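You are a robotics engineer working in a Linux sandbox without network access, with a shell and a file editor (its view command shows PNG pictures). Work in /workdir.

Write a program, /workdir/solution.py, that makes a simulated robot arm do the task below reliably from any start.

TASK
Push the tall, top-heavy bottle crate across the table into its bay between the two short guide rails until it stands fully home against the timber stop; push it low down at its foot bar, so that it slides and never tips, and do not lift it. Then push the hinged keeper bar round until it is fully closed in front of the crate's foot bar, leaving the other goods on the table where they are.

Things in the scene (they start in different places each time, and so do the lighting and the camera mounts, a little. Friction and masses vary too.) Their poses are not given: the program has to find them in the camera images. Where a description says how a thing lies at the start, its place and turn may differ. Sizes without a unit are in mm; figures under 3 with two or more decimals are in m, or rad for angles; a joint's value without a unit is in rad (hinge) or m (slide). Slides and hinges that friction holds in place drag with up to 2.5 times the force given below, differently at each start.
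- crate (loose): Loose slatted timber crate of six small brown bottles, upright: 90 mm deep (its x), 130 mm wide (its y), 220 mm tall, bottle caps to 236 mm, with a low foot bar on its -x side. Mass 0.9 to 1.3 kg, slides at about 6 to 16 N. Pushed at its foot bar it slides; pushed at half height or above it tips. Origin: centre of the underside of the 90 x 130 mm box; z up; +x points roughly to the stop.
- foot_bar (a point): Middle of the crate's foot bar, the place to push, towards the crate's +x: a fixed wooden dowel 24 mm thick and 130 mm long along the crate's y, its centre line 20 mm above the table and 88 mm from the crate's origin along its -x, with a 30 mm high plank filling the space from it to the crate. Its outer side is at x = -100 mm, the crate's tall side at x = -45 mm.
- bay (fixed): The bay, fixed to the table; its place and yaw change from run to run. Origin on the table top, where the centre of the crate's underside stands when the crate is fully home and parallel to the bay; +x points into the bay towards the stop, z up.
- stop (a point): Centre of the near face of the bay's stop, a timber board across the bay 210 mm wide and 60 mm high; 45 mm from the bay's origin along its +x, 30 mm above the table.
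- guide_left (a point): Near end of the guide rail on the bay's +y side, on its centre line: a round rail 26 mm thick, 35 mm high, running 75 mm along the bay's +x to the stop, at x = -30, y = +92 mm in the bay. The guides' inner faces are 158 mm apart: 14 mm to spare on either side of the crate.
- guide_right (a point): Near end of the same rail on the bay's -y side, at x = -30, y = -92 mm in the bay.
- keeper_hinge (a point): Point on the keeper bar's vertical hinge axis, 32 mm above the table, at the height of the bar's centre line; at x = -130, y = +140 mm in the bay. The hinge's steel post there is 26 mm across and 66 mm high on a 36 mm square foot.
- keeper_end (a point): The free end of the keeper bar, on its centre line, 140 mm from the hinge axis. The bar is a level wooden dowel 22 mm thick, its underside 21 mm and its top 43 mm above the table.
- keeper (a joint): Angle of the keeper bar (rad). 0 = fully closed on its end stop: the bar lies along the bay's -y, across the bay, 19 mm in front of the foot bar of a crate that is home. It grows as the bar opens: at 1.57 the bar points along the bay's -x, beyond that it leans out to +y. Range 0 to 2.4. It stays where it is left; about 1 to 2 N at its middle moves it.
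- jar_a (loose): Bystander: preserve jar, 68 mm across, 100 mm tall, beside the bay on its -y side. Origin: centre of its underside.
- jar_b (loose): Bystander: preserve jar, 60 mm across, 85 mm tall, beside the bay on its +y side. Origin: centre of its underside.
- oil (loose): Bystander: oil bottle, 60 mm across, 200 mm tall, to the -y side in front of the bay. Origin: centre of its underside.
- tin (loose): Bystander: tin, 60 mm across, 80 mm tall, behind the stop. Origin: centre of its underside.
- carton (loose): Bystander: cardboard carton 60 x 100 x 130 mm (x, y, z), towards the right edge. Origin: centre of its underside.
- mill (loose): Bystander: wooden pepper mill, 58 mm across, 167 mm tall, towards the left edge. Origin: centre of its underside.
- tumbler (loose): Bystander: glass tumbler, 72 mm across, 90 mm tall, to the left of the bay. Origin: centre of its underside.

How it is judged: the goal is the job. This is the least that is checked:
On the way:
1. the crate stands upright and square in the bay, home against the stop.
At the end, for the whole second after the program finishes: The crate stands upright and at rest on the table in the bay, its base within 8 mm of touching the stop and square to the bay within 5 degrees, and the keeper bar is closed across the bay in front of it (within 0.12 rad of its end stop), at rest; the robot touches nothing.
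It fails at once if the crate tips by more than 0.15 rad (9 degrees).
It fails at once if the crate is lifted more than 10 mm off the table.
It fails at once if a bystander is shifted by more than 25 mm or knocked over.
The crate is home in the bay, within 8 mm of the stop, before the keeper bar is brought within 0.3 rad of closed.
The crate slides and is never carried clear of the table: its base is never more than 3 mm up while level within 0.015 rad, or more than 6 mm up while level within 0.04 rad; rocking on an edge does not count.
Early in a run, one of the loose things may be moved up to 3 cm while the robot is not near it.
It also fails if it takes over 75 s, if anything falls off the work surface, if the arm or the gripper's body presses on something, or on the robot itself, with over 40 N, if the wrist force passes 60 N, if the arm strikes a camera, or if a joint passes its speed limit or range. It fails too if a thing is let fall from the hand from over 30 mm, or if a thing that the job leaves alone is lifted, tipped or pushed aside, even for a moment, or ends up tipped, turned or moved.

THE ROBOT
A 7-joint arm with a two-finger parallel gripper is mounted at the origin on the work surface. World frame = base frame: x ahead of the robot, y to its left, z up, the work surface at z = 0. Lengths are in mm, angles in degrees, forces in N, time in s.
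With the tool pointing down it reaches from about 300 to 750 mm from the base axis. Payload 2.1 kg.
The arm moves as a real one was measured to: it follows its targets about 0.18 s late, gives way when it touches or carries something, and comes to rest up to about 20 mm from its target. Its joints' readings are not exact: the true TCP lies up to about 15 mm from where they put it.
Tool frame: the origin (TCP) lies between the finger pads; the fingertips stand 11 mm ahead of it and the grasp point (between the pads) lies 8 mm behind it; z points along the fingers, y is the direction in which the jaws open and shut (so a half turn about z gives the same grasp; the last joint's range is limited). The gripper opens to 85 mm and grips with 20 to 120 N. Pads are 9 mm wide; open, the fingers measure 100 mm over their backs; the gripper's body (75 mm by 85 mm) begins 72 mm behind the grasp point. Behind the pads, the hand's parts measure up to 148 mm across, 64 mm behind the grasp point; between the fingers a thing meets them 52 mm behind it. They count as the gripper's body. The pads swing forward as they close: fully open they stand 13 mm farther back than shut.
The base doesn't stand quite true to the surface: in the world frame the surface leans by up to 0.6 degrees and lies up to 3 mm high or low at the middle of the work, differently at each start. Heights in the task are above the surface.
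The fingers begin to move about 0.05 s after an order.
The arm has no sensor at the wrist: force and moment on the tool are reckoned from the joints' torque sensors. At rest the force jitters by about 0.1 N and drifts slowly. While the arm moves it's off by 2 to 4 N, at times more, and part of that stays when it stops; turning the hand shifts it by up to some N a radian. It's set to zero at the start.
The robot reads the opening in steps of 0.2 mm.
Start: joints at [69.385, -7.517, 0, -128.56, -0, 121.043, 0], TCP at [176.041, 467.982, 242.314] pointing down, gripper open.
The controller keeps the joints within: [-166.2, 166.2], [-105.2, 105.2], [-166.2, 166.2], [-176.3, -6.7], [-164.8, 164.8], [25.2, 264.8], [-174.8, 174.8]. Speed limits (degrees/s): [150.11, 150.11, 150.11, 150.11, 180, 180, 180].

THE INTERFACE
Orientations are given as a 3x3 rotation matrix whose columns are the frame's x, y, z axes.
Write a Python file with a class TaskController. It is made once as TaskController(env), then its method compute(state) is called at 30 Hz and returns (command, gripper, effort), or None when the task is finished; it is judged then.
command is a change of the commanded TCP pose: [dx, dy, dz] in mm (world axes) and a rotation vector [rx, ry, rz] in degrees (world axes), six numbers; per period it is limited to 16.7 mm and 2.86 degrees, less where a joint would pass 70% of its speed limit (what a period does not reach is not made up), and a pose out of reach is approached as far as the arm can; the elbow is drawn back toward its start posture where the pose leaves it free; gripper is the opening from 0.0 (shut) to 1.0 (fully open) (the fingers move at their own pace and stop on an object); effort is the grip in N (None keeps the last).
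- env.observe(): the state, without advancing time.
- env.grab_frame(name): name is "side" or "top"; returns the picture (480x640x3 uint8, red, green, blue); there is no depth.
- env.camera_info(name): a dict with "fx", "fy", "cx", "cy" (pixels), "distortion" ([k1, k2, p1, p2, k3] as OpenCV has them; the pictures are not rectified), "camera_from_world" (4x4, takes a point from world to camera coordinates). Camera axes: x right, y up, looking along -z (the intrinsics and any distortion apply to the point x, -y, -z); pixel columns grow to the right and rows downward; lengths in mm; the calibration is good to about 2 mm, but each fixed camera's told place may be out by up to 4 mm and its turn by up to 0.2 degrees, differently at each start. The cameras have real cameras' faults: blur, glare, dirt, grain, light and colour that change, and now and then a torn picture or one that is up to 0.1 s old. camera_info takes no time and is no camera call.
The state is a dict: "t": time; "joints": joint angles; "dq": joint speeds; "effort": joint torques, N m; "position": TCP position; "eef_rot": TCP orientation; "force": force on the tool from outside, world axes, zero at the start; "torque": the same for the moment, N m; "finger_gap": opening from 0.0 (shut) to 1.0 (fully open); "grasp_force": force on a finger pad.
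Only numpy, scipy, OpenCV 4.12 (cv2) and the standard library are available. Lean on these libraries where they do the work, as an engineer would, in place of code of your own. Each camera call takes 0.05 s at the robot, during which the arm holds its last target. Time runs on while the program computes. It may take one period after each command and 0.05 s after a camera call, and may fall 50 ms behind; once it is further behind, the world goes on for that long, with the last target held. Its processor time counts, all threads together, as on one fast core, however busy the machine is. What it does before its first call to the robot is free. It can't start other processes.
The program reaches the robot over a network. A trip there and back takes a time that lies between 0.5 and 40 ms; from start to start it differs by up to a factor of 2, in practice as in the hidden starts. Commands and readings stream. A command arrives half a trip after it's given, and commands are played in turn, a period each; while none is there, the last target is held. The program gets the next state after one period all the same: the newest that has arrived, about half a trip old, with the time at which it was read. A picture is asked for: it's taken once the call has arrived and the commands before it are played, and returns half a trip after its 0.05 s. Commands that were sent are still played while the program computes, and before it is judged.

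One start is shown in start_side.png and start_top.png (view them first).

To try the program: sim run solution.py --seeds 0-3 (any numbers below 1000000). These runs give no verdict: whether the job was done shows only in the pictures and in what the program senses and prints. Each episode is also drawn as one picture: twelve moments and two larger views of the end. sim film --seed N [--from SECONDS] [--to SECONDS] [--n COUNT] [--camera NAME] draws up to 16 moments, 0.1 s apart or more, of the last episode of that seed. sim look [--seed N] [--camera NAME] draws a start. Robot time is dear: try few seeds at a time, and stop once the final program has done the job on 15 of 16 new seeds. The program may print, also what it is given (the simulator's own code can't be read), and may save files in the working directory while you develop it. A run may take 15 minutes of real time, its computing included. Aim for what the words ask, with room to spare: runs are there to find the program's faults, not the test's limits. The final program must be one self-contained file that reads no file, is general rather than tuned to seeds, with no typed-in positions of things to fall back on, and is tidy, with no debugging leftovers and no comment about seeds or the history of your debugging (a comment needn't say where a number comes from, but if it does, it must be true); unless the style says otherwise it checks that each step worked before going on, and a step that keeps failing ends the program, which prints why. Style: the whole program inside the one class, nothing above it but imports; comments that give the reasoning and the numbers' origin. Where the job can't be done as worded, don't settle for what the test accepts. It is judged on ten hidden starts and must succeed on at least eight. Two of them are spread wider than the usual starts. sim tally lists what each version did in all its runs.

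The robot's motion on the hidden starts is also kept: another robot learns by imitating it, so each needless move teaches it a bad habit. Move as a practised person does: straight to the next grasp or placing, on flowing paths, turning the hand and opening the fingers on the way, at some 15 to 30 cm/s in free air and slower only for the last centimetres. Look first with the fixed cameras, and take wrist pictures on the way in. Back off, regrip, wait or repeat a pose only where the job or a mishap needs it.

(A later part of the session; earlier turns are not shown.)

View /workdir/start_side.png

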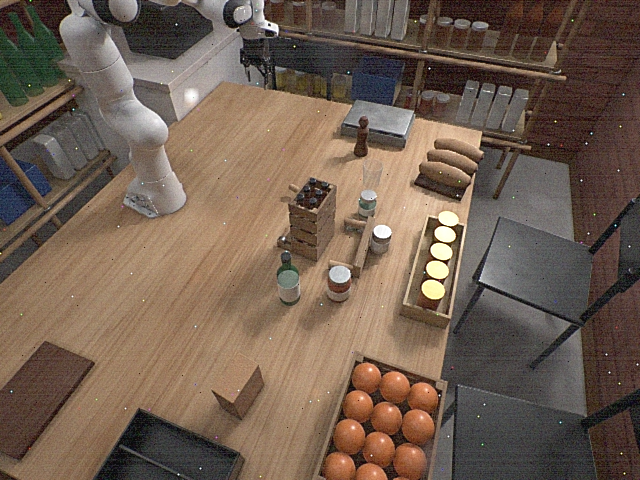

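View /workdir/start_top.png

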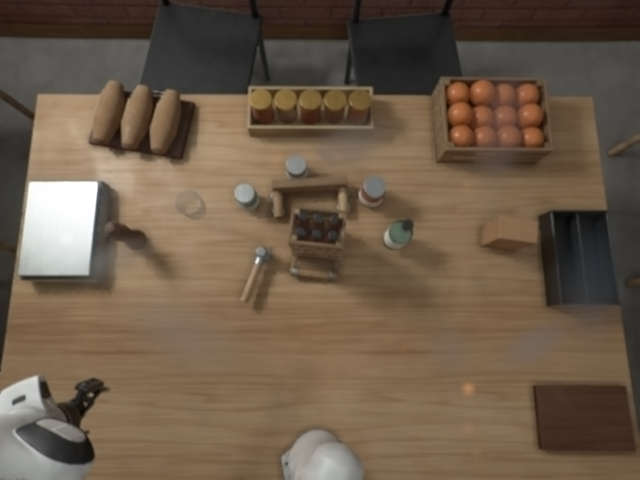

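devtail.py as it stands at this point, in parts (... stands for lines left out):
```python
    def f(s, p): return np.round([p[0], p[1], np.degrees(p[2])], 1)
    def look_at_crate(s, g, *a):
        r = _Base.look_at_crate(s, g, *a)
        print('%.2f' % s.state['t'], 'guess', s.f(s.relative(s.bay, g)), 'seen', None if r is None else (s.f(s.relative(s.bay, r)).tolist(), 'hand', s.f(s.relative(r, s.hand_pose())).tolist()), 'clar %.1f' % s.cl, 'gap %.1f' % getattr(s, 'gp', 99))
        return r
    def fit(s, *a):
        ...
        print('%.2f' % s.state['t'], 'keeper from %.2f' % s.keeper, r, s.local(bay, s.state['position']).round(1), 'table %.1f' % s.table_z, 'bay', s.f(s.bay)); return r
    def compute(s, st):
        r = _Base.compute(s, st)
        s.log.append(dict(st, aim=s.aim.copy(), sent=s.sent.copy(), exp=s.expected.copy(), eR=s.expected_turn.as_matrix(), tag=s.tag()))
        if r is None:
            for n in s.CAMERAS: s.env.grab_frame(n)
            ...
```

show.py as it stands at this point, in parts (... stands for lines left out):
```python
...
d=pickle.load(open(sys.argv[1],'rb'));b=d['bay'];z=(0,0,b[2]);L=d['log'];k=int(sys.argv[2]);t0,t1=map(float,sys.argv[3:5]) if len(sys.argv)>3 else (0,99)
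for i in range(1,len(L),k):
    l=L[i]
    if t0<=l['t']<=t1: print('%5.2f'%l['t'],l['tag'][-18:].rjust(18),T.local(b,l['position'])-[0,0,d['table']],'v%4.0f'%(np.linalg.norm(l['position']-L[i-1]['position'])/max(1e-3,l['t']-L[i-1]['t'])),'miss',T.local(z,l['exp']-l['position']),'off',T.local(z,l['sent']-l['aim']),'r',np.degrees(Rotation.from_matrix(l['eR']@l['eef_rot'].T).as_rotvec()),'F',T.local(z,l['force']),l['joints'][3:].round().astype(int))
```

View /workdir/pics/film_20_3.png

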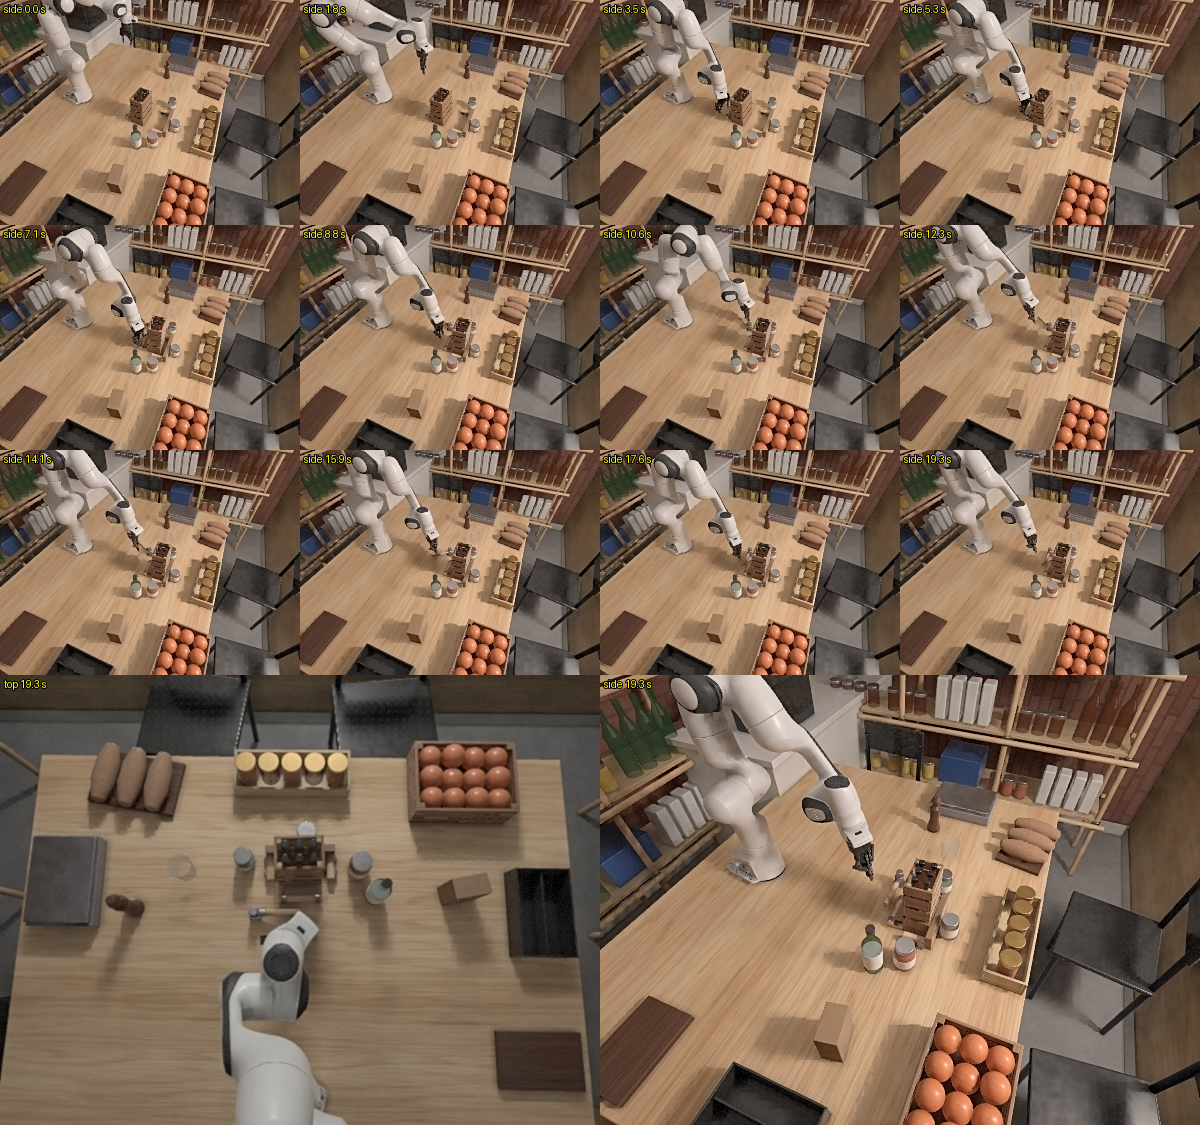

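```bash
cd /workdir; cat > idf.py <<'E'
import pickle,glob,numpy as np
from scipy.optimize import least_squares
from scipy.spatial.transform import Rotation as Ro
from scipy import signal
np.set_printoptions(precision=3,suppress=True,linewidth=200)
S=[]
def add(L,key,t0,t1,rk=None):
    t=np.array([l['t'] for l in L]);u=np.array([l[key] for l in L]);p=np.array([l['position'] for l in L])
    # time at which each command is issued: one period before the next state
    tu=np.r_[t[1:]-1/30,t[-1]];S.append((t,tu,u,p,t0,t1))
for f in sorted(glob.glob('data/e*.pkl')): add(pickle.load(open(f,'rb'))['log'],'cmd',.3,5.8)
L=pickle.load(open('data/r_649_-12.pkl','rb'))['log'];add(L,'sent',.3,4.1);add(L,'sent',8.5,9.85);add(L,'sent',11.1,14.5)
L=pickle.load(open('data/r_692_-86.pkl','rb'))['log'];add(L,'sent',.3,3.3);add(L,'sent',7.4,8.65)
h=.005
def sim(P,s,ax,fr=True):
    d,b,m,f,off=P;t,tu,u,p,t0,t1=s;T=np.arange(t0,t1,h);U=np.interp(T-d,tu,u[:,ax])+off
    x=np.interp(t0,t,p[:,ax]);v=(np.interp(t0+.03,t,p[:,ax])-x)/.03;X=[]
    for uu in U:
        X.append(x);w=v*m/h+uu-x;w=np.sign(w)*max(0,abs(w)-f);v=w/(m/h+b);x+=v*h
    k=(t>t0)&(t<t1);return np.interp(t[k],T,X)-p[k,ax]
for ax in range(3):
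    r=least_squares(lambda P:np.concatenate([sim(P,s,ax) for s in S]),[.08,.15,.008,3,0],x_scale=[.1,.1,.01,3,3],diff_step=1e-3);print(ax,r.x,np.std(r.fun))
for i in (0,2,5):
  print(least_squares(lambda P:np.concatenate([sim(P,S[i],ax) for ax in (1,2)]),[.08,.15,.008,3,0],x_scale=[.1,.1,.01,3,3],diff_step=1e-3).x)
E
python3 idf.py
```

```text
0 [-0.033  0.193  0.029 10.45   1.676] 4.715615872259095
1 [0.118 0.132 0.012 0.593 2.812] 2.722730419154356
2 [ 0.168  0.128  0.012 -0.169 -0.868] 2.6595828739117215
[ 0.122  0.131  0.016  4.419 -2.178]
[ 0.119  0.153  0.014 -0.309  0.541]
[ 0.163  0.113  0.008 -1.161  0.082]
```

```bash
cd /workdir; cat > edit.py <<'E'
s=open('solution.py').read()
a=s.index('    def stow_crate(self):');b=s.index('    # ------------------------------------------------------------------ steering')
s=s[:a]+'''    def stow_crate(self):
        yield from self.reach_foot_bar()
        yield from self.feel_for_table()
        for _ in range(self.TRIES):
            yield from self.push_crate()
            seen = self.look_at_crate(self.crate, 12, 6)
            if seen is not None:
                self.crate = seen
            x, _, yaw = self.relative(self.bay, self.crate)
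            # Nothing but the stop can halt the crate this far in, so the 8 mm are only
            # room for the cameras' error.
            if x > -8 and abs(yaw) < np.radians(3.5):
                return
            print(f"The crate halted {-x:.0f} mm short and {np.degrees(yaw):.0f} degrees askew.")
            self.relax()
            yield from self.glide([self.behind_bar(self.STAND_OFF, self.aim[2])],
                                  (self.crate[2], self.PUSH_LEAN), self.SWEEP_SPEED)
        raise self.Failure("the crate will not go home")

    def behind_bar(self, gap, z):
        return self.place(self.crate, (self.TOUCH_X - gap, 0, z))

    def reach_foot_bar(self):
        """Swing in and down behind the foot bar, checking on the way that it has not moved."""
        yield from self.glide([self.behind_bar(self.STAND_OFF, z) for z in (200, 95)],
                              (self.crate[2], self.REACH_LEAN), self.FREE_SPEED, end_speed=150)
        for _ in range(self.TRIES):
            seen = self.look_at_crate(self.crate, 39, 16)  # it may have been moved by 3 cm
            if seen is not None:
                break
            yield
        else:
            raise self.Failure("the crate is no longer to be seen")
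        self.crate = seen
        yield from self.glide([self.behind_bar(self.STAND_OFF, z) for z in (70, self.SEARCH_HEIGHT)],
                              (self.crate[2], self.REACH_LEAN), 150, end_speed=self.TOUCH_SPEED)

    def feel_for_table(self):
        """Touch the table lightly: its height is known to 20 mm, the foot bar needs 10."""
        forces = deque(maxlen=9)
        while self.aim[2] > -self.SEARCH_HEIGHT - 15:
            forces.append(self.state["force"])
            self.free_force = np.median(forces, axis=0)
            # The ripple in free motion is up to 3 N, and more while the arm is braking.
            if self.pose[2] < self.SEARCH_HEIGHT + 5 and self.state["force"][2] - self.free_force[2] > 5:
                self.table_z = self.pose[2]
                self.relax()
                self.trim[2] = 5  # the joints' friction changes sides as the hand turns upward
                return
            self.aim[2] -= self.TOUCH_SPEED * self.DT
            yield
        raise self.Failure("the fingers did not meet the table")

    def push_crate(self):
        """Steer the crate into the bay and push until something stops it."""
        start = self.relative(self.bay, self.crate)
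        self.controls = np.zeros(2 * self.KNOTS)
        self.plan_steering(start)
        height = self.table_z + self.PUSH_HEIGHT
        yield from self.glide([self.behind_bar(gap, height) for gap in (0.7 * self.STAND_OFF, 0)],
                              (self.crate[2], self.PUSH_LEAN), self.PUSH_SPEED, end_speed=50)

        planar = [0, 1, 3]
        hold = self.relative(self.aim[planar], self.crate)  # the crate as seen from the hand
        trail, drags = deque(maxlen=7), []
        travelled, next_look = 0.0, start[0] + 12
        deadline = self.state["t"] + 12
        while self.state["t"] < deadline:
            self.crate = self.compose(self.pose[planar], hold)
            x = self.relative(self.bay, self.crate)[0]
            forward = np.array([np.cos(self.aim[3]), np.sin(self.aim[3]), 0])

            force = (self.free_force - self.state["force"]) @ forward
            trail.append(self.pose[:3])
            progress = (trail[-1] - trail[0]) @ forward
            if progress > 5 and x > start[0] + 12:
                drags.append(force)
            # Sliding takes at most 16 N and the readings are off by up to 4 N.
            limit = min(np.median(drags) + 8, 24) if drags and x > -12 else 24
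            if (progress < 1.5 and force > limit) or force > 32:
                return

            if next_look < x < -50:  # farther in, the front corners are past the rails' tips
                next_look = x + 28
                seen = self.look_at_crate(self.crate, 12, 8)
                if seen is not None:
                    hold = self.relative(self.pose[planar], seen)
                    self.plan_steering(self.relative(self.bay, self.compose(self.aim[planar], hold)))

            # The steering works on where the crate will be once the arm has caught up.
            ahead = self.compose(self.aim[planar], hold)
            ahead_x = self.relative(self.bay, ahead)[0]
            turn, drift = (np.interp(ahead_x, self.route[0], row, right=0) for row in self.route[1:])
            # Slower in a tight turn, near the stop, and while the arm is being held back.
            speed = min(self.PUSH_SPEED / (1 + 60 * abs(turn)),
                        np.interp(ahead_x, (-20, 0), (self.PUSH_SPEED, self.TOUCH_SPEED)))
            step = speed * self.DT * np.clip(2 - self.held_back @ forward / 7, 0, 1)
            travelled += step
            ahead = self.compose(ahead, step * np.array([1, drift, turn]))
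            self.aim[planar] = self.compose(ahead, self.relative(hold, np.zeros(3)))
            # Sinking a little keeps the pads' friction from lifting the bar; leaning 3 degrees
            # more makes up for what the wrist gives when the crate meets the stop.
            share = min(travelled / 100, 1)
            self.aim[2], self.aim[4] = height - 3 * share, self.PUSH_LEAN + np.radians(3) * share
            yield
        raise self.Failure("the push met no stop")

    def close_keeper(self):
        # With the crate home the fingers touch x = -100 in the bay, which shows the arm's
        # error along the bay, its give under load included.
        error = self.local(self.bay, self.pose[:3])[0] + 100
        bay = self.compose(self.bay, (np.clip(error, -15, 15), 0, 0))
        for _ in range(self.TRIES):
            shut = yield from self.sweep_keeper(bay)
            self.relax()
            x, y, z = self.local(bay, self.aim[:3])
            yield from self.glide(self.place(bay, [(x - 25, y, z), (x - 40, y, z + 60)]),
                                  self.aim[3:5], self.FREE_SPEED)
            if shut:
                yield from self.settle()
                return
            # Draw back until the arm no longer hides the keeper from above.
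            yield from self.glide([self.place(bay, (-260, -60, 150))], (bay[2], self.REACH_LEAN), self.FREE_SPEED)
            yield from self.settle()
            self.keeper = self.find_keeper(self.look(["top"]), 0, 2.4)
            if self.keeper < 0.06:
                return
            print(f"The keeper is still {self.keeper:.2f} rad open.")
        raise self.Failure("the keeper will not close")

    def sweep_keeper(self, bay):
        """Hop over the open keeper and push it round; tell whether it met its end stop."""
        low = self.table_z + self.PAD_SWING + 17  # fingertips half-way up to the bar's axis
        high = low + 63  # 37 mm above the bar and 14 mm above the hinge post

        def round_hinge(angle, radius, z):
            return (*(self.HINGE - radius * np.array([np.sin(angle), np.cos(angle)])), z)

        def leaning(point):
            # Leaning towards the robot's base suits the wrist and keeps the hand's wide
            # parts away from the goods beyond the keeper and from the crate.
            x, y, _ = self.place(bay, point)
            return np.arctan2(y, x), self.PUSH_LEAN

        # At 85 mm from the hinge, 0.5 rad is 41 mm: bar, finger and 20 mm for errors.
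        first = self.keeper + 0.5
        start = round_hinge(first, 85, low)
        self.relax()
        x, y, z = self.local(bay, self.aim[:3])
        hop = [(min(x, -140), y, z + 8), (-175, 70, high), (*start[:2], high), start]
        if not (yield from self.glide(self.place(bay, hop), leaning(start), self.FREE_SPEED,
                                      end_speed=50, shut_after=40)):
            return False
        arc = [round_hinge(angle, radius, low) for angle, radius in np.linspace((first, 85), (0.2, 95), 10)[1:]]
        if not (yield from self.glide(self.place(bay, arc), leaning(arc[-1]), self.SWEEP_SPEED,
                                      end_speed=self.TOUCH_SPEED)):
            return False

        # The shut keeper's near side is 41 mm short of the foot bar's. The job allows
        # 0.12 rad, which is 11 mm at the finger.
        shut_x = -141
        inward = np.array([np.cos(bay[2]), np.sin(bay[2]), 0])
        trail, forces = deque(maxlen=6), []
        while len(forces) < 75:
            x = self.local(bay, self.pose[:3])[0]
            trail.append(x)
            forces.append(-self.state["force"] @ inward)
            if x > shut_x + 15:  # the finger has missed the bar
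                return False
            if len(forces) > 8 and trail[-1] - trail[0] < 2 and forces[-1] > np.median(forces[:8]) + 6:
                return x > shut_x - 8
            self.aim[:3] += inward * self.TOUCH_SPEED * self.DT * (self.held_back @ inward < 10)
            yield
        return False

'''+s[b:]
a=s.index('    def start_servo(self):');b=s.index('    # ------------------------------------------------------------------ finding things')
s=s[:a]+'''    @staticmethod
    def attitude(pose):
        """The tool's rotation for a hand pose; with no lean and no roll it points down."""
        return Rotation.from_euler("ZYX", [pose[3], -pose[4], np.pi + pose[5]])

    def read_state(self, state):
        """Take in a reading and compare it with what was asked of the arm one lag ago."""
        self.state = state
        yaw, pitch, roll = Rotation.from_matrix(state["eef_rot"] * [1, -1, -1]).as_euler("ZYX")
        self.pose = np.array([*state["position"], yaw, -pitch, roll])
        if not self.history:
            self.aim, self.sent = self.pose.copy(), self.pose.copy()
        self.history.append(np.concatenate([[state["t"] - self.DT], self.sent, self.aim[:3]]))
        times, *columns = np.transpose(self.history)
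        moments = state["t"] - self.LAG + np.array([-0.06, 0, 0.06])
        past = np.array([np.interp(moments, times, column) for column in columns])
        self.held_back = past[6:].mean(1) - self.pose[:3]

        # The arm is soft (0.65 N/mm was measured) and its joints stick, so it falls short of
        # its commands. That shortfall is learnt and added on, mostly at low speed, where an
        # error in the lag cannot be mistaken for it.
        if state["t"] > self.learn_from:
            speed = np.linalg.norm(past[:3, 2] - past[:3, 0]) / 0.12
            self.trim += 0.16 / (1 + (speed / 110) ** 4) * (past[:6].mean(1) - self.pose - self.trim)
            self.trim = np.clip(self.trim, -self.MAX_TRIM, self.MAX_TRIM)

    def command(self):
        """The step towards the trimmed aim, within the interface's limits for one period."""
        self.excess *= 0.6
        step = self.aim + self.trim + self.excess - self.sent
        step /= max(1, np.linalg.norm(step[:3]) / 16, np.linalg.norm(step[3:]) / np.radians(2.6))
        swing = self.attitude(self.sent + step) * self.attitude(self.sent).inv()
        self.sent = self.sent + step
        return np.concatenate([step[:3], swing.as_rotvec(degrees=True)])

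    def relax(self):
        """After a contact, aim at where the hand is and let the built-up pressure fade."""
        self.aim[:3] = self.pose[:3]
        self.trim = np.zeros(6)
        self.excess = self.sent - self.aim
        self.learn_from = self.state["t"] + 2 * self.LAG
        self.speed = 0.0

    def glide(self, corners, yaw_and_lean, top_speed, end_speed=0.0, shut_after=np.inf):
        """Carry the aim along a polyline with rounded corners, turning the hand on the way.
        Stops and returns False if the hand runs into something."""
        points = np.vstack([self.aim[:3], corners])
        degree = min(2, len(points) - 1)
        knots = np.pad(np.linspace(0, 1, len(points) - degree + 1), degree, mode="edge")
        path = BSpline(knots, points, degree)(np.linspace(0, 1, 200))
        pieces = np.diff(path, axis=0)
        lengths = np.linalg.norm(pieces, axis=1) + 1e-9
        distance = np.concatenate([[0], np.cumsum(lengths)])
        bend = np.linalg.norm(np.diff(pieces / lengths[:, None], axis=0), axis=1) / lengths[1:]
        allowed = np.array([self.speed, *np.minimum(top_speed, np.sqrt(self.ACCELERATION / (bend + 1e-9))), end_speed])
        # The highest speed at each point from which every other point's limit can be met.
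        speeds = np.sqrt((allowed ** 2 + 2 * self.ACCELERATION * np.abs(distance[:, None] - distance)).min(1))
        times = np.concatenate([[0], np.cumsum(2 * lengths / (speeds[1:] + speeds[:-1] + 1e-9))])

        first, last = self.aim[3:].copy(), np.array([*yaw_and_lean, 0])
        for t in np.linspace(0, times[-1], max(1, round(times[-1] / self.DT)) + 1)[1:]:
            # In free air the force reading stays within about 8 N.
            if self.state["t"] > self.learn_from and np.linalg.norm(self.state["force"]) > 24:
                self.relax()
                return False
            share = t / times[-1]
            self.aim[:3] = [np.interp(t, times, axis) for axis in path.T]
            self.aim[3:] = first + (last - first) * share ** 2 * (3 - 2 * share)
            if np.interp(t, times, distance) > shut_after:
                self.opening = 0.0
            yield
        self.speed = speeds[-1]
        return True

    def settle(self):
        """Let the lagging arm catch up with the aim."""
        for _ in range(round(self.LAG / self.DT)):
            yield

'''+s[b:]
s=s.replace('''        self.state = None
        self.opening = 1.0
''','''        self.opening, self.speed = 1.0, 0.0
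        self.history = deque(maxlen=20)
        self.trim, self.excess, self.learn_from = np.zeros(6), np.zeros(6), 0.0
''').replace('''        self.state = state
        try:''','''        self.read_state(state)
        try:''').replace('self.servo(),','self.command(),').replace('        self.start_servo()\n','')
s=s.replace('''    TOUCH_X = -104.5  # TCP in the crate's frame when pushing: bar's side and half a pad
''','''    TOUCH_X = -103  # TCP in the crate's frame when pushing: bar's side and half a leaning pad
''')
s=s.replace('''    FREE_SPEED, SWEEP_SPEED, PUSH_SPEED, TOUCH_SPEED = 280, 140, 70, 35  # mm/s
    ACCELERATION = 700  # mm/s^2, along and across the path
''','''    # The wrist juts about 80 mm forward at the height of the crate's rim, which is only 58 mm
    # ahead of the TCP: leaning back keeps them apart. At the stand-off less lean will do, and
    # more would fold the elbow nearly to its limit.
    PUSH_LEAN, REACH_LEAN = np.radians(11), np.radians(6)

    FREE_SPEED, SWEEP_SPEED, PUSH_SPEED, TOUCH_SPEED = 280, 150, 75, 32  # mm/s
    ACCELERATION = 600  # mm/s^2, along and across the path
    LAG = 0.27  # s from a command to the reading that shows it, fitted to recorded moves
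    MAX_TRIM = np.array([55, 55, 25, 0.1, 0.1, 0.1])  # 55 mm is about 35 N
''')
s=s.replace('''    A planar pose is (x, y, yaw). The steps are generators that yield once per period.
''','''    A planar pose is (x, y, yaw) and a hand pose is (x, y, z, yaw, lean, roll). The steps
    are generators that move the hand pose `aim` and yield once per period.
''')
open('solution.py','w').write(s)
d=open('devtail.py').read()
d=d.replace("s.hand_pose()","s.pose[[0,1,3]]").replace("exp=s.expected.copy(), eR=s.expected_turn.as_matrix()","hb=s.held_back.copy(), pose=s.pose.copy()")
open('devtail.py','w').write(d)
d=open('show.py').read()
d=d.replace("l['exp']-l['position']","l['hb']").replace("T.local(z,l['sent']-l['aim'])","T.local(z,(l['sent']-l['aim'])[:3])").replace("np.degrees(Rotation.from_matrix(l['eR']@l['eef_rot'].T).as_rotvec())","np.degrees(l['pose'][3:]-[b[2],0,0])")
open('show.py','w').write(d)
E
python3 edit.py; rm data/r_*; cat solution.py devtail.py > dev.py; sim run dev.py --seeds 8; python3 show.py data/r_*.pkl 3
```

```text
seed 8: ran (13.4 s, 0.23 s of it while the program computed)
  peaks (forces smoothed over 0.04 s; joint_speed as a share of its limit): {'wrist_N': 20.08, 'joint_speed': 0.26}
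  printed:
    2.39 guess [-104.8   -5.6   -2.8] seen ([-104.7, -4.8, -3.3], 'hand', [-140.9, 11.6, 3.2]) clar 6.5 gap 99.0
    5.08 guess [-91.4  -4.4   0.6] seen ([-93.2, -7.2, -1.4], 'hand', [-101.2, -0.7, 2.0]) clar 4.4 gap 11.4
    5.58 guess [-61.6  -5.6   1.8] seen ([-63.8, -5.4, 1.3], 'hand', [-98.9, -1.9, 2.5]) clar 4.8 gap 9.5
    7.03 guess [ 1.4  2.  -0.1] seen ([-0.2, 1.5, 0.9], 'hand', [-97.4, 0.4, 1.5]) clar 3.9 gap 13.3
    10.93 keeper from 1.89 True [-143.9   44.    35.1] table 1.9 bay [663.7 126.4   6.5]
    The crate is home and the keeper is closed.
    /workdir/data/r_664_126.pkl
seed 8 drawn, picture: /workdir/pics/film_21_8.png
1 run
 0.36 ach_foot_bar/glide [-446.1  394.2  237.4] v   0 miss [ 0.2 -0.4 -0.0] off [ 0.0 -0.1 -0.0] r [62.9 -0.3  0.0] F [0.1 0.0 0.1] [-129    0  121    0]
 0.46 ach_foot_bar/glide [-446.0  394.2  237.4] v   1 miss [ 0.4 -0.7 -0.1] off [ 0.1 -0.3 -0.0] r [62.9 -0.3  0.0] F [0.1 0.0 0.0] [-129    0  121    0]
 0.56 ach_foot_bar/glide [-446.0  394.2  237.4] v   3 miss [ 0.6 -1.1 -0.1] off [ 0.3 -0.5 -0.0] r [62.9 -0.3  0.0] F [ 0.2 -0.1  0.2] [-129    0  121    0]
 0.66 ach_foot_bar/glide [-444.7  392.8  236.7] v  34 miss [ 0.6 -2.2  0.4] off [ 0.4 -1.1  0.0] r [62.7 -0.4  0.0] F [-0.4  0.5  0.9] [-129    0  121    0]
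 0.76 ach_foot_bar/glide [-440.0  387.1  234.0] v 101 miss [-0.1 -3.9  2.2] off [ 0.4 -1.7  0.4] r [61.7 -0.7  0.1] F [0.6 2.0 0.2] [-129    0  121    0]
 0.86 ach_foot_bar/glide [-431.1  375.7  230.5] v 173 miss [-1.9 -5.6  4.3] off [ 0.3 -2.1  0.6] r [59.8 -0.9  0.2] F [-1.0  1.9 -1.6] [-130    0  121    1]
 0.96 ach_foot_bar/glide [-418.6  357.9  227.4] v 242 miss [-4.5 -6.2  5.4] off [ 0.3 -2.2  0.8] r [57.0 -0.9  0.4] F [ 0.1  5.0 -1.0] [-132    0  122    1]
 1.06 ach_foot_bar/glide [-403.6  334.2  225.1] v 297 miss [-7.2 -5.3  5.0] off [ 0.2 -2.3  0.8] r [53.6 -0.6  0.4] F [-0.7  2.0 -0.6] [-135    0  123    1]
 1.16 ach_foot_bar/glide [-388.2  307.6  223.1] v 310 miss [-9.3 -3.3  3.7] off [ 0.1 -2.3  0.9] r [49.7 -0.2  0.4] F [-0.1  2.4 -1.8] [-138   -1  124    2]
 1.26 ach_foot_bar/glide [-374.1  280.7  220.8] v 301 miss [-10.1  -1.0   2.5] off [-0.0 -2.3  0.9] r [45.6  0.2  0.3] F [-1.6  3.3 -1.1] [-140   -2  125    3]
 1.36 ach_foot_bar/glide [-361.3  254.4  217.7] v 291 miss [-9.7  0.7  1.8] off [-0.1 -2.3  0.9] r [41.2  0.7  0.3] F [0.1 4.0 0.2] [-143   -2  126    5]
 1.46 ach_foot_bar/glide [-348.9  228.9  213.6] v 285 miss [-8.9  1.7  1.6] off [-0.2 -2.3  0.9] r [36.6  1.2  0.2] F [-1.6  3.9 -1.2] [-145   -3  127    7]
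 1.56 ach_foot_bar/glide [-336.6  203.9  208.8] v 284 miss [-8.0  2.3  1.7] off [-0.3 -2.3  0.9] r [31.9  1.8  0.1] F [-0.7  2.9  0.4] [-147   -4  128    8]
 1.66 ach_foot_bar/glide [-324.2  179.0  203.3] v 284 miss [-7.2  2.8  1.9] off [-0.4 -2.2  1.0] r [27.2  2.3  0.0] F [-2.0  4.2 -1.0] [-148   -5  130   10]
 1.76 ach_foot_bar/glide [-311.7  154.3  197.3] v 283 miss [-6.6  3.2  2.1] off [-0.5 -2.2  1.0] r [22.6  2.8 -0.0] F [-0.9  5.0  0.3] [-150   -6  131   11]
 1.86 ach_foot_bar/glide [-299.6  129.8  191.1] v 278 miss [-5.7  3.6  1.8] off [-0.5 -2.2  1.0] r [18.1  3.4  0.0] F [-0.6  4.8 -0.7] [-151   -7  133   13]
 1.96 ach_foot_bar/glide [-288.7  105.5  185.3] v 270 miss [-3.7  4.1 -0.1] off [-0.6 -2.1  1.0] r [13.9  4.1  0.1] F [-0.9  5.5 -1.3] [-152   -7  135   14]
 2.06 ach_foot_bar/glide [-278.2   81.9  179.1] v 266 miss [-1.5  4.2 -2.6] off [-0.6 -2.1  1.0] r [10.0  4.8  0.4] F [-2.0  5.4 -0.3] [-153   -8  137   14]
 2.16 ach_foot_bar/glide [-267.5   59.3  170.6] v 264 miss [ 0.1  3.8 -4.6] off [-0.6 -2.0  1.0] r [6.4 5.4 0.6] F [ 0.0  5.6 -0.1] [-153   -8  139   15]
 2.26 ach_foot_bar/glide [-256.8   38.3  158.9] v 264 miss [ 1.3  2.9 -5.8] off [-0.6 -2.0  0.9] r [3.2 5.9 0.8] F [-0.7  4.9 -0.4] [-154   -8  142   15]
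 2.36 ach_foot_bar/glide [-247.2   19.9  143.9] v 250 miss [ 2.0  2.3 -6.3] off [-0.6 -2.0  0.8] r [0.6 6.3 0.7] F [-1.0  3.9 -0.0] [-154   -8  145   15]
 2.62 ach_foot_bar/glide [-236.9   -1.6  100.5] v 140 miss [ 3.0  2.7 -3.3] off [-0.2 -1.7  0.4] r [-1.9  6.3 -0.5] F [-0.6  3.9 -1.5] [-154   -8  153   15]
 2.72 ach_foot_bar/glide [-237.4   -2.7   91.3] v  70 miss [ 3.8  3.5 -0.6] off [ 1.1 -0.5 -0.0] r [-1.9  6.0 -0.8] F [-1.4  4.2  0.3] [-154   -8  154   15]
 2.82 ach_foot_bar/glide [-235.9   -1.9   85.6] v  65 miss [2.4 3.0 0.2] off [1.6 0.2 0.4] r [-2.5  6.1 -0.6] F [-0.1  4.3  0.8] [-154   -7  156   15]
 2.92 ach_foot_bar/glide [-234.2    0.8   76.9] v 106 miss [ 0.7  0.9 -3.7] off [1.5 0.2 0.2] r [-3.4  6.4 -0.1] F [-0.2  4.2 -0.2] [-154   -5  158   15]
 3.02 ach_foot_bar/glide [-233.6    4.0   64.1] v 143 miss [ 0.1 -1.9 -6.1] off [ 1.5  0.0 -0.4] r [-4.0  6.5  0.3] F [-0.7  3.9 -0.4] [-154   -3  160   14]
 3.12 ate/feel_for_table [-234.0    5.9   48.5] v 161 miss [ 0.5 -3.6 -5.8] off [ 1.5 -0.3 -0.9] r [-4.2  6.5  0.4] F [0.2 5.4 0.8] [-154   -1  163   13]
 3.22 ate/feel_for_table [-235.7    5.9   32.7] v 153 miss [ 2.3 -3.4 -3.5] off [ 1.8 -0.7 -1.4] r [-4.3  6.3  0.2] F [0.3 6.1 1.1] [-154    1  165   12]
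 3.32 ate/feel_for_table [-238.2    4.6   20.3] v 111 miss [ 4.7 -2.2  0.1] off [ 3.0 -1.3 -1.3] r [-4.2  6.0 -0.1] F [ 0.8  4.5 -1.9] [-154    2  167   11]
 3.42 ate/feel_for_table [-239.8    3.4   13.1] v  58 miss [ 6.3 -0.9  3.0] off [ 4.8 -1.4 -0.2] r [-4.1  5.8 -0.2] F [-1.8  5.3 -0.4] [-154    2  168   11]
 3.52 ate/feel_for_table [-239.7    2.7    9.9] v  24 miss [ 6.2 -0.2  3.0] off [ 6.2 -1.3  0.6] r [-4.0  5.8 -0.2] F [-0.8  5.2 -0.1] [-154    2  169   10]
 3.62 ate/feel_for_table [-238.0    2.3    8.9] v  21 miss [4.5 0.2 0.8] off [ 7.0 -1.2  0.5] r [-3.8  5.9 -0.1] F [-1.1  5.0 -1.0] [-154    3  169   10]
 3.72 ate/feel_for_table [-236.0    2.1    8.3] v  21 miss [ 2.5  0.4 -1.8] off [ 7.3 -1.1 -0.2] r [-3.6  6.0  0.0] F [ 0.1  5.6 -0.9] [-154    3  169    9]
 3.82 ate/feel_for_table [-234.5    2.2    6.8] v  23 miss [ 1.1  0.3 -3.5] off [ 7.4 -1.1 -1.2] r [-3.5  6.1  0.1] F [-0.2  5.7 -0.7] [-153    3  169    9]
 3.92 ate/feel_for_table [-233.9    2.4    3.9] v  33 miss [ 0.4  0.1 -3.8] off [ 7.5 -1.1 -2.1] r [-3.4  6.1  0.1] F [-0.4  6.9 -0.5] [-153    3  170    9]
 4.02   push_crate/glide [-233.8    2.6    0.0] v  41 miss [ 0.4 -0.1 -3.1] off [ 4.7 -0.7 -2.9] r [-3.3  6.1  0.1] F [-4.3  4.4 15.9] [-153    4  170    8]
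 4.12   push_crate/glide [-233.5    2.6    0.1] v   1 miss [-0.0 -0.1 -6.4] off [ 1.0 -0.2  3.3] r [-3.5  6.2  0.2] F [-9.2  3.6 15.3] [-153    4  171    8]
 4.22   push_crate/glide [-233.3    2.6    0.5] v   4 miss [-0.2 -0.1 -7.2] off [ 0.2 -0.0  4.6] r [-3.6  6.2  0.2] F [-6.0  5.0  4.6] [-153    4  171    8]
 4.32   push_crate/glide [-232.6    2.5    1.1] v  22 miss [ 0.1 -0.0 -2.7] off [ 0.0 -0.0  4.9] r [-3.2  6.4  0.1] F [-0.3  5.2 -1.0] [-153    3  171    8]
 4.42   push_crate/glide [-227.9    2.2    3.9] v  69 miss [-0.5  0.0  1.6] off [ 0.0 -0.0  5.0] r [-2.8  7.3 -0.1] F [-1.0  5.7 -0.7] [-153    2  171    9]
 4.52 w_crate/push_crate [-221.0    2.0    7.8] v  78 miss [-1.0 -0.1  1.4] off [ 0.0 -0.0  5.0] r [-2.6  8.8 -0.2] F [-1.2  4.7 -1.2] [-153    1  173   10]
 4.62 w_crate/push_crate [-215.6    1.7   10.6] v  49 miss [ 0.8 -0.2  0.7] off [ 0.1 -0.1  5.2] r [-2.6  9.9 -0.2] F [-2.4  5.4 -1.1] [-153    0  174   11]
 4.72 w_crate/push_crate [-212.1    1.8   12.4] v  39 miss [ 4.3 -1.2 -0.5] off [ 1.3 -0.3  5.1] r [-2.6 10.4 -0.1] F [-2.0  6.2 -1.0] [-153    0  174   11]
 4.82 w_crate/push_crate [-207.8    1.4   14.5] v  54 miss [ 6.1 -2.8 -2.7] off [ 2.9 -1.1  4.3] r [-2.3 10.8  0.0] F [-1.0  7.1 -1.8] [-153    0  174   10]
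 4.92 w_crate/push_crate [-202.2   -0.7   17.0] v  64 miss [ 6.6 -3.0 -5.4] off [ 4.3 -1.8  3.0] r [-1.3 11.2  0.0] F [-3.6  6.1 -3.2] [-152    0  174    9]
 5.02 w_crate/push_crate [-198.1   -3.7   17.0] v  56 miss [ 8.8 -1.7 -5.5] off [ 6.0 -2.1  1.8] r [-0.1 11.4 -0.1] F [-4.4  6.0  0.1] [-151    0  174    7]
 5.21 w_crate/push_crate [-185.1   -8.2   16.8] v  77 miss [ 8.2  1.0 -5.7] off [ 8.0 -1.9  0.7] r [ 1.7 11.9 -0.2] F [-3.6  5.7  1.3] [-150    1  174    4]
 5.31 w_crate/push_crate [-178.2   -9.1   16.6] v  61 miss [ 6.4  1.7 -5.6] off [ 9.7 -1.4 -0.9] r [ 2.0 12.2 -0.2] F [-3.1  3.4  1.4] [-149    1  174    3]
 5.41 w_crate/push_crate [-173.2   -9.0   16.4] v  49 miss [ 3.9  1.4 -5.6] off [10.5 -1.0 -2.3] r [ 2.6 12.4 -0.2] F [-5.1  3.1  3.1] [-148    1  174    2]
 5.51 w_crate/push_crate [-167.4   -9.3   16.2] v  63 miss [ 1.9  1.2 -5.5] off [10.5 -0.9 -3.3] r [ 3.3 12.6 -0.1] F [-4.4  5.1  2.7] [-147    1  174    1]
 5.70 w_crate/push_crate [-152.9   -8.9   14.7] v  79 miss [ 0.5  1.4 -4.4] off [10.6 -0.6 -4.3] r [ 4.1 13.2 -0.1] F [-4.1  3.9  0.2] [-145    1  174    0]
 5.80 w_crate/push_crate [-146.5   -7.6   12.9] v  59 miss [ 0.5  1.2 -2.7] off [10.7 -0.2 -5.0] r [ 4.2 13.3 -0.1] F [-3.2  3.8  0.8] [-143    1  174    0]
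 5.90 w_crate/push_crate [-141.9   -6.7   10.9] v  51 miss [-0.3  0.8 -0.9] off [10.7 -0.1 -5.1] r [ 4.2 13.4 -0.1] F [-5.0  3.5  2.0] [-143    1  174    0]
 6.00 w_crate/push_crate [-136.2   -6.0    9.8] v  63 miss [-1.2  0.5  0.1] off [10.3 -0.0 -4.8] r [ 4.3 13.6 -0.1] F [-5.8  2.5  2.7] [-142    1  174    0]
 6.10 w_crate/push_crate [-129.4   -5.3    9.5] v  70 miss [-0.8  0.7  0.1] off [10.1  0.1 -4.8] r [ 4.3 13.8 -0.2] F [-4.5  2.4  2.4] [-140    1  174    0]
 6.20 w_crate/push_crate [-122.2   -4.7    9.6] v  72 miss [-0.8  0.9 -0.1] off [10.0  0.3 -4.9] r [ 4.3 14.0 -0.2] F [-3.7  2.9  0.6] [-139    1  174    0]
 6.30 w_crate/push_crate [-115.2   -4.1    9.6] v  70 miss [-0.7  1.0 -0.3] off [ 9.8  0.5 -5.0] r [ 4.2 14.1 -0.1] F [-4.0  4.6  2.3] [-138    1  173    0]
 6.40 w_crate/push_crate [-108.9   -3.6    9.4] v  60 miss [-0.8  1.1 -0.4] off [ 9.6  0.8 -5.1] r [ 4.2 14.1 -0.1] F [-4.0  4.6  1.5] [-137    1  173    0]
 6.50 w_crate/push_crate [-103.7   -3.1    9.1] v  49 miss [-0.9  1.0 -0.1] off [ 9.4  1.0 -5.1] r [ 4.0 14.1 -0.1] F [-3.0  3.3  1.3] [-136    1  172    0]
 6.60 w_crate/push_crate [-99.5  -2.5   8.7] v  39 miss [-1.0  0.7  0.3] off [ 9.2  1.1 -4.9] r [ 3.7 14.1 -0.0] F [-4.4  3.0  0.7] [-135    1  172    0]
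 6.70 w_crate/push_crate [-98.8  -1.7   8.4] v   8 miss [ 1.7 -0.0  0.6] off [ 9.7  1.1 -4.7] r [ 3.3 13.7  0.1] F [-7.4  3.5  2.4] [-134    1  171    1]
 6.80 w_crate/push_crate [-98.4  -1.0   8.4] v   8 miss [ 4.5 -0.7  0.6] off [11.1  0.9 -4.6] r [ 3.0 13.4  0.2] F [-8.3  3.1  3.3] [-134    1  171    1]
 6.90 w_crate/push_crate [-98.0  -0.3   8.4] v   7 miss [ 7.4 -1.3  0.6] off [13.0  0.5 -4.5] r [ 2.7 13.2  0.3] F [-8.8  3.6  4.0] [-134    1  170    1]
 7.00 w_crate/push_crate [-97.6   0.2   8.5] v   6 miss [10.2 -1.8  0.5] off [15.5  0.1 -4.4] r [ 2.5 12.9  0.3] F [-11.5   4.2   5.2] [-133    1  170    2]
 7.20 sweep_keeper/glide [-97.1   0.9   8.5] v   4 miss [15.7 -2.6  0.5] off [ 7.2 -0.4 -0.8] r [ 2.1 12.4  0.4] F [-15.5   4.7   7.0] [-133    1  169    2]
 7.30 sweep_keeper/glide [-97.4   1.1   8.3] v   9 miss [11.9 -2.1  0.5] off [ 1.5 -0.1 -0.2] r [ 2.1 12.2  0.4] F [-11.6   3.8   7.1] [-133    1  168    2]
 7.40 sweep_keeper/glide [-97.9   1.2   8.3] v   6 miss [ 2.2 -1.2  0.5] off [ 0.3 -0.0 -0.0] r [ 2.1 12.5  0.4] F [-3.8  2.4  2.0] [-133    1  169    2]
 7.50 sweep_keeper/glide [-99.9   1.7   7.2] v  39 miss [-3.3 -1.1  2.7] off [ 0.1 -0.0 -0.0] r [ 2.2 13.2  0.4] F [ 0.9  3.7 -0.0] [-134    1  170    2]
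 7.60 sweep_keeper/glide [-107.6    3.5    5.7] v 100 miss [-5.7 -1.4  7.7] off [-0.1 -0.0  0.2] r [ 2.9 13.3  0.3] F [ 1.1  4.7 -1.0] [-136    1  172    2]
 7.70 sweep_keeper/glide [-118.5    8.5    9.7] v 142 miss [-8.3 -1.5 11.3] off [-0.5 -0.1  0.8] r [ 4.1 13.2  0.3] F [-0.7  4.3 -3.0] [-138    1  172    1]
 7.80 sweep_keeper/glide [-128.7   19.2   21.5] v 217 miss [-12.0  -2.6  11.8] off [-0.8 -0.2  1.2] r [ 5.7 13.5  0.3] F [-0.9  2.3 -1.7] [-140    1  172    1]
 7.90 sweep_keeper/glide [-139.2   36.2   39.1] v 288 miss [-13.0  -5.0  10.9] off [-1.0 -0.2  1.3] r [ 7.8 13.6  0.5] F [-0.4  2.8 -2.5] [-142    0  170    1]
 8.00 sweep_keeper/glide [-149.0   57.5   59.3] v 316 miss [-11.9  -7.9   7.7] off [-1.1 -0.3  1.4] r [10.2 13.4  0.6] F [-0.7  3.6 -2.3] [-143    0  167    1]
 8.10 sweep_keeper/glide [-158.0   81.5   77.5] v 310 miss [ -9.9 -10.0   2.6] off [-1.3 -0.5  1.5] r [13.0 13.3  0.6] F [-2.5  3.0 -0.0] [-144    0  165    1]
 8.20 sweep_keeper/glide [-166.6  107.1   89.6] v 291 miss [ -6.9 -10.3  -1.2] off [-1.4 -0.6  1.5] r [16.0 13.2  0.6] F [-0.2  2.9 -1.1] [-144    0  163    1]
 8.30 sweep_keeper/glide [-175.9  132.9   94.1] v 273 miss [-1.8 -8.9 -1.9] off [-1.4 -0.7  1.4] r [18.6 13.1  0.5] F [-2.4  3.0  0.0] [-144   -1  162    2]
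 8.40 sweep_keeper/glide [-184.5  156.4   93.7] v 236 miss [ 4.0 -6.7 -2.2] off [-1.4 -0.8  1.4] r [21.0 12.9  0.4] F [-0.2  3.6 -0.6] [-143   -1  161    3]
 8.50 sweep_keeper/glide [-190.8  174.6   90.1] v 177 miss [ 8.3 -4.5 -3.8] off [-1.1 -1.0  1.3] r [23.1 12.6  0.4] F [-1.5  3.7 -0.7] [-143   -2  161    3]
 8.60 sweep_keeper/glide [-195.1  186.3   81.9] v 142 miss [11.1 -1.5 -5.0] off [-0.4 -1.1  1.0] r [24.9 11.9  0.2] F [-1.8  2.4  0.5] [-142   -3  161    3]
 8.70 sweep_keeper/glide [-196.6  193.3   69.3] v 152 miss [11.6  1.3 -6.1] off [ 0.3 -1.1  0.6] r [26.2 11.4  0.1] F [0.1 3.6 0.5] [-141   -3  162    3]
 8.80 sweep_keeper/glide [-196.6  197.5   53.7] v 165 miss [11.0  2.5 -5.8] off [ 1.1 -0.9  0.2] r [26.9 11.0  0.2] F [-1.1  4.0  0.6] [-141   -4  164    3]
 8.90 sweep_keeper/glide [-196.2  198.9   38.6] v 140 miss [10.4  2.8 -2.9] off [ 3.0 -0.4 -0.4] r [27.2 10.7  0.4] F [-0.3  5.7 -2.4] [-140   -4  165    3]
 9.00 sweep_keeper/glide [-196.5  197.0   28.5] v  85 miss [8.8 2.7 2.1] off [5.6 0.4 0.2] r [26.9 10.5  0.5] F [ 1.1  2.8 -1.3] [-140   -4  166    3]
 9.10 sweep_keeper/glide [-196.1  192.9   25.2] v  40 miss [ 2.3 -0.2  4.8] off [5.8 0.4 1.3] r [26.6 10.5  0.5] F [-0.5  5.6  1.3] [-140   -4  167    3]
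 9.20 sweep_keeper/glide [-197.2  189.1   25.1] v  53 miss [-4.9 -7.6  4.9] off [ 4.9 -0.5  1.8] r [26.3 10.8  0.4] F [-1.7  6.7  1.2] [-141   -4  168    3]
 9.30 sweep_keeper/glide [-200.2  180.1   25.2] v 116 miss [ -8.8 -11.9   4.8] off [ 3.9 -1.8  2.2] r [25.7 10.9  0.2] F [-1.3  8.9 -0.1] [-142   -4  168    3]
 9.40 sweep_keeper/glide [-202.6  165.7   25.4] v 159 miss [-10.8 -11.8   4.6] off [ 3.2 -2.7  2.6] r [24.7 11.1 -0.1] F [ 0.8  7.7 -2.0] [-144   -4  169    3]
 9.50 sweep_keeper/glide [-203.1  148.3   26.0] v 179 miss [-12.2  -9.3   4.0] off [ 2.4 -3.4  2.9] r [23.1 11.2 -0.4] F [-1.6  8.5 -1.7] [-145   -4  170    3]
 9.60 sweep_keeper/glide [-202.2  130.5   27.1] v 177 miss [-12.5  -6.4   2.9] off [ 1.4 -3.8  3.1] r [21.3 11.3 -0.5] F [ 1.3  7.7 -0.9] [-147   -4  170    3]
 9.70 sweep_keeper/glide [-200.1  114.3   28.4] v 156 miss [-11.4  -4.8   1.6] off [ 0.5 -4.2  3.2] r [19.3 11.3 -0.6] F [-1.1  6.4 -0.5] [-147   -4  171    3]
 9.80 sweep_keeper/glide [-197.0  100.3   28.9] v 140 miss [-9.0 -4.7  1.1] off [-0.3 -4.6  3.3] r [17.3 11.3 -0.5] F [-1.3  6.3  0.9] [-148   -4  171    3]
 9.90 sweep_keeper/glide [-193.0   87.3   28.9] v 134 miss [-5.1 -4.5  1.1] off [-0.8 -5.0  3.4] r [15.3 11.3 -0.4] F [-0.6  7.6 -0.8] [-148   -3  171    3]
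10.00 sweep_keeper/glide [-188.8   75.0   29.4] v 129 miss [ 0.5 -3.5  0.6] off [-0.8 -5.3  3.5] r [13.4 11.4 -0.3] F [-3.4  7.3 -2.8] [-148   -2  171    3]
10.10 sweep_keeper/glide [-182.0   64.3   31.6] v 130 miss [ 5.2 -2.3 -1.6] off [-0.3 -5.5  3.4] r [12.0 11.6 -0.2] F [-4.6  7.9 -1.6] [-147   -2  170    3]
10.20 eeper/sweep_keeper [-173.0   55.6   33.8] v 124 miss [ 9.0 -1.0 -3.8] off [ 0.5 -5.6  3.0] r [10.9 11.7 -0.2] F [-2.9  6.4 -0.4] [-146   -1  170    2]
10.30 eeper/sweep_keeper [-163.7   49.8   34.9] v 101 miss [10.5 -0.2 -4.9] off [ 2.4 -5.6  2.1] r [10.3 11.6 -0.3] F [-2.1  5.2 -1.8] [-144   -1  169    2]
10.40 eeper/sweep_keeper [-156.1   47.2   34.9] v  70 miss [ 9.3  0.1 -4.9] off [ 5.0 -5.6  0.8] r [10.0 11.6 -0.3] F [-3.3  4.4 -0.7] [-143   -1  168    2]
10.50 eeper/sweep_keeper [-150.8   46.1   34.7] v  48 miss [ 6.9  0.8 -4.7] off [ 6.3 -5.4 -0.3] r [10.0 11.6 -0.3] F [-3.3  4.8  0.7] [-142   -1  168    1]
10.60 eeper/sweep_keeper [-146.7   45.2   34.5] v  41 miss [ 4.1  1.7 -4.5] off [ 6.8 -4.9 -1.2] r [10.0 11.5 -0.3] F [-3.1  4.8  1.4] [-141   -1  168    1]
10.70 eeper/sweep_keeper [-142.5   44.5   34.0] v  43 miss [ 2.4  2.4 -4.0] off [ 7.1 -4.3 -2.0] r [10.1 11.4 -0.3] F [-3.4  4.6  1.3] [-140    0  167    1]
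10.80 eeper/sweep_keeper [-141.6   44.2   33.1] v   3 miss [ 4.7  2.7 -3.1] off [ 8.2 -3.7 -2.6] r [10.2 10.8 -0.3] F [-7.7  4.0  6.1] [-140    0  166    0]
10.90 eeper/sweep_keeper [-141.5   44.1   33.3] v   2 miss [ 7.8  2.8 -3.3] off [10.4 -3.0 -3.4] r [10.2 10.4 -0.3] F [-7.9  2.9  5.1] [-139    0  165    0]
11.00 close_keeper/glide [-141.3   44.0   33.2] v   2 miss [10.8  2.9 -3.2] off [ 5.8 -0.0 -1.4] r [10.3 10.0 -0.2] F [-11.1   3.4   8.3] [-139    0  165    0]
11.10 close_keeper/glide [-141.4   43.9   33.2] v   4 miss [14.1  3.0 -3.2] off [ 1.3 -0.0 -0.3] r [10.3  9.8 -0.2] F [-10.1   3.1   8.6] [-139    0  164    0]
11.20 close_keeper/glide [-142.1   44.0   32.8] v   8 miss [ 5.4  1.0 -0.7] off [ 0.3 -0.0 -0.1] r [10.3  9.8 -0.2] F [-2.3  4.7  2.1] [-139    0  165    0]
11.30 close_keeper/glide [-143.9   44.0   31.5] v  36 miss [-3.4  0.1  3.0] off [ 0.1 -0.0 -0.0] r [10.3 10.3 -0.2] F [ 0.6  4.8 -1.3] [-140    0  166    0]
11.40 close_keeper/glide [-150.4   43.8   32.4] v  82 miss [-6.1  0.3  8.0] off [ 0.0 -0.0 -0.0] r [10.4 10.3 -0.2] F [ 0.7  4.3 -4.3] [-141    0  166    0]
11.50 close_keeper/glide [-156.4   44.6   42.1] v 138 miss [-10.3  -0.5  11.8] off [-0.1 -0.0  0.2] r [10.6 10.7 -0.2] F [-0.8  4.1 -3.9] [-142    0  166    0]
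11.60 close_keeper/glide [-161.8   45.4   58.4] v 184 miss [-12.7  -1.4  12.2] off [-0.8 -0.1  0.8] r [10.8 11.1 -0.1] F [-0.3  4.3 -2.2] [-144    0  164    0]
11.70 lose_keeper/settle [-166.3   45.7   75.7] v 170 miss [-12.5  -1.7   8.0] off [-2.8 -0.3  2.2] r [10.9 11.4 -0.1] F [-1.5  4.6 -0.8] [-145    0  163    0]
11.80 lose_keeper/settle [-169.9   45.3   88.4] v 110 miss [-10.9  -1.3   2.5] off [-5.9 -0.7  2.9] r [10.9 11.7 -0.0] F [-1.0  3.4 -0.5] [-146    0  161    0]
11.90                job [-173.4   44.7   94.1] v  51 miss [-8.0 -0.7 -1.0] off [-7.2 -0.8  2.4] r [10.9 11.8 -0.0] F [-1.0  4.0 -1.4] [-147    0  161    0]
```

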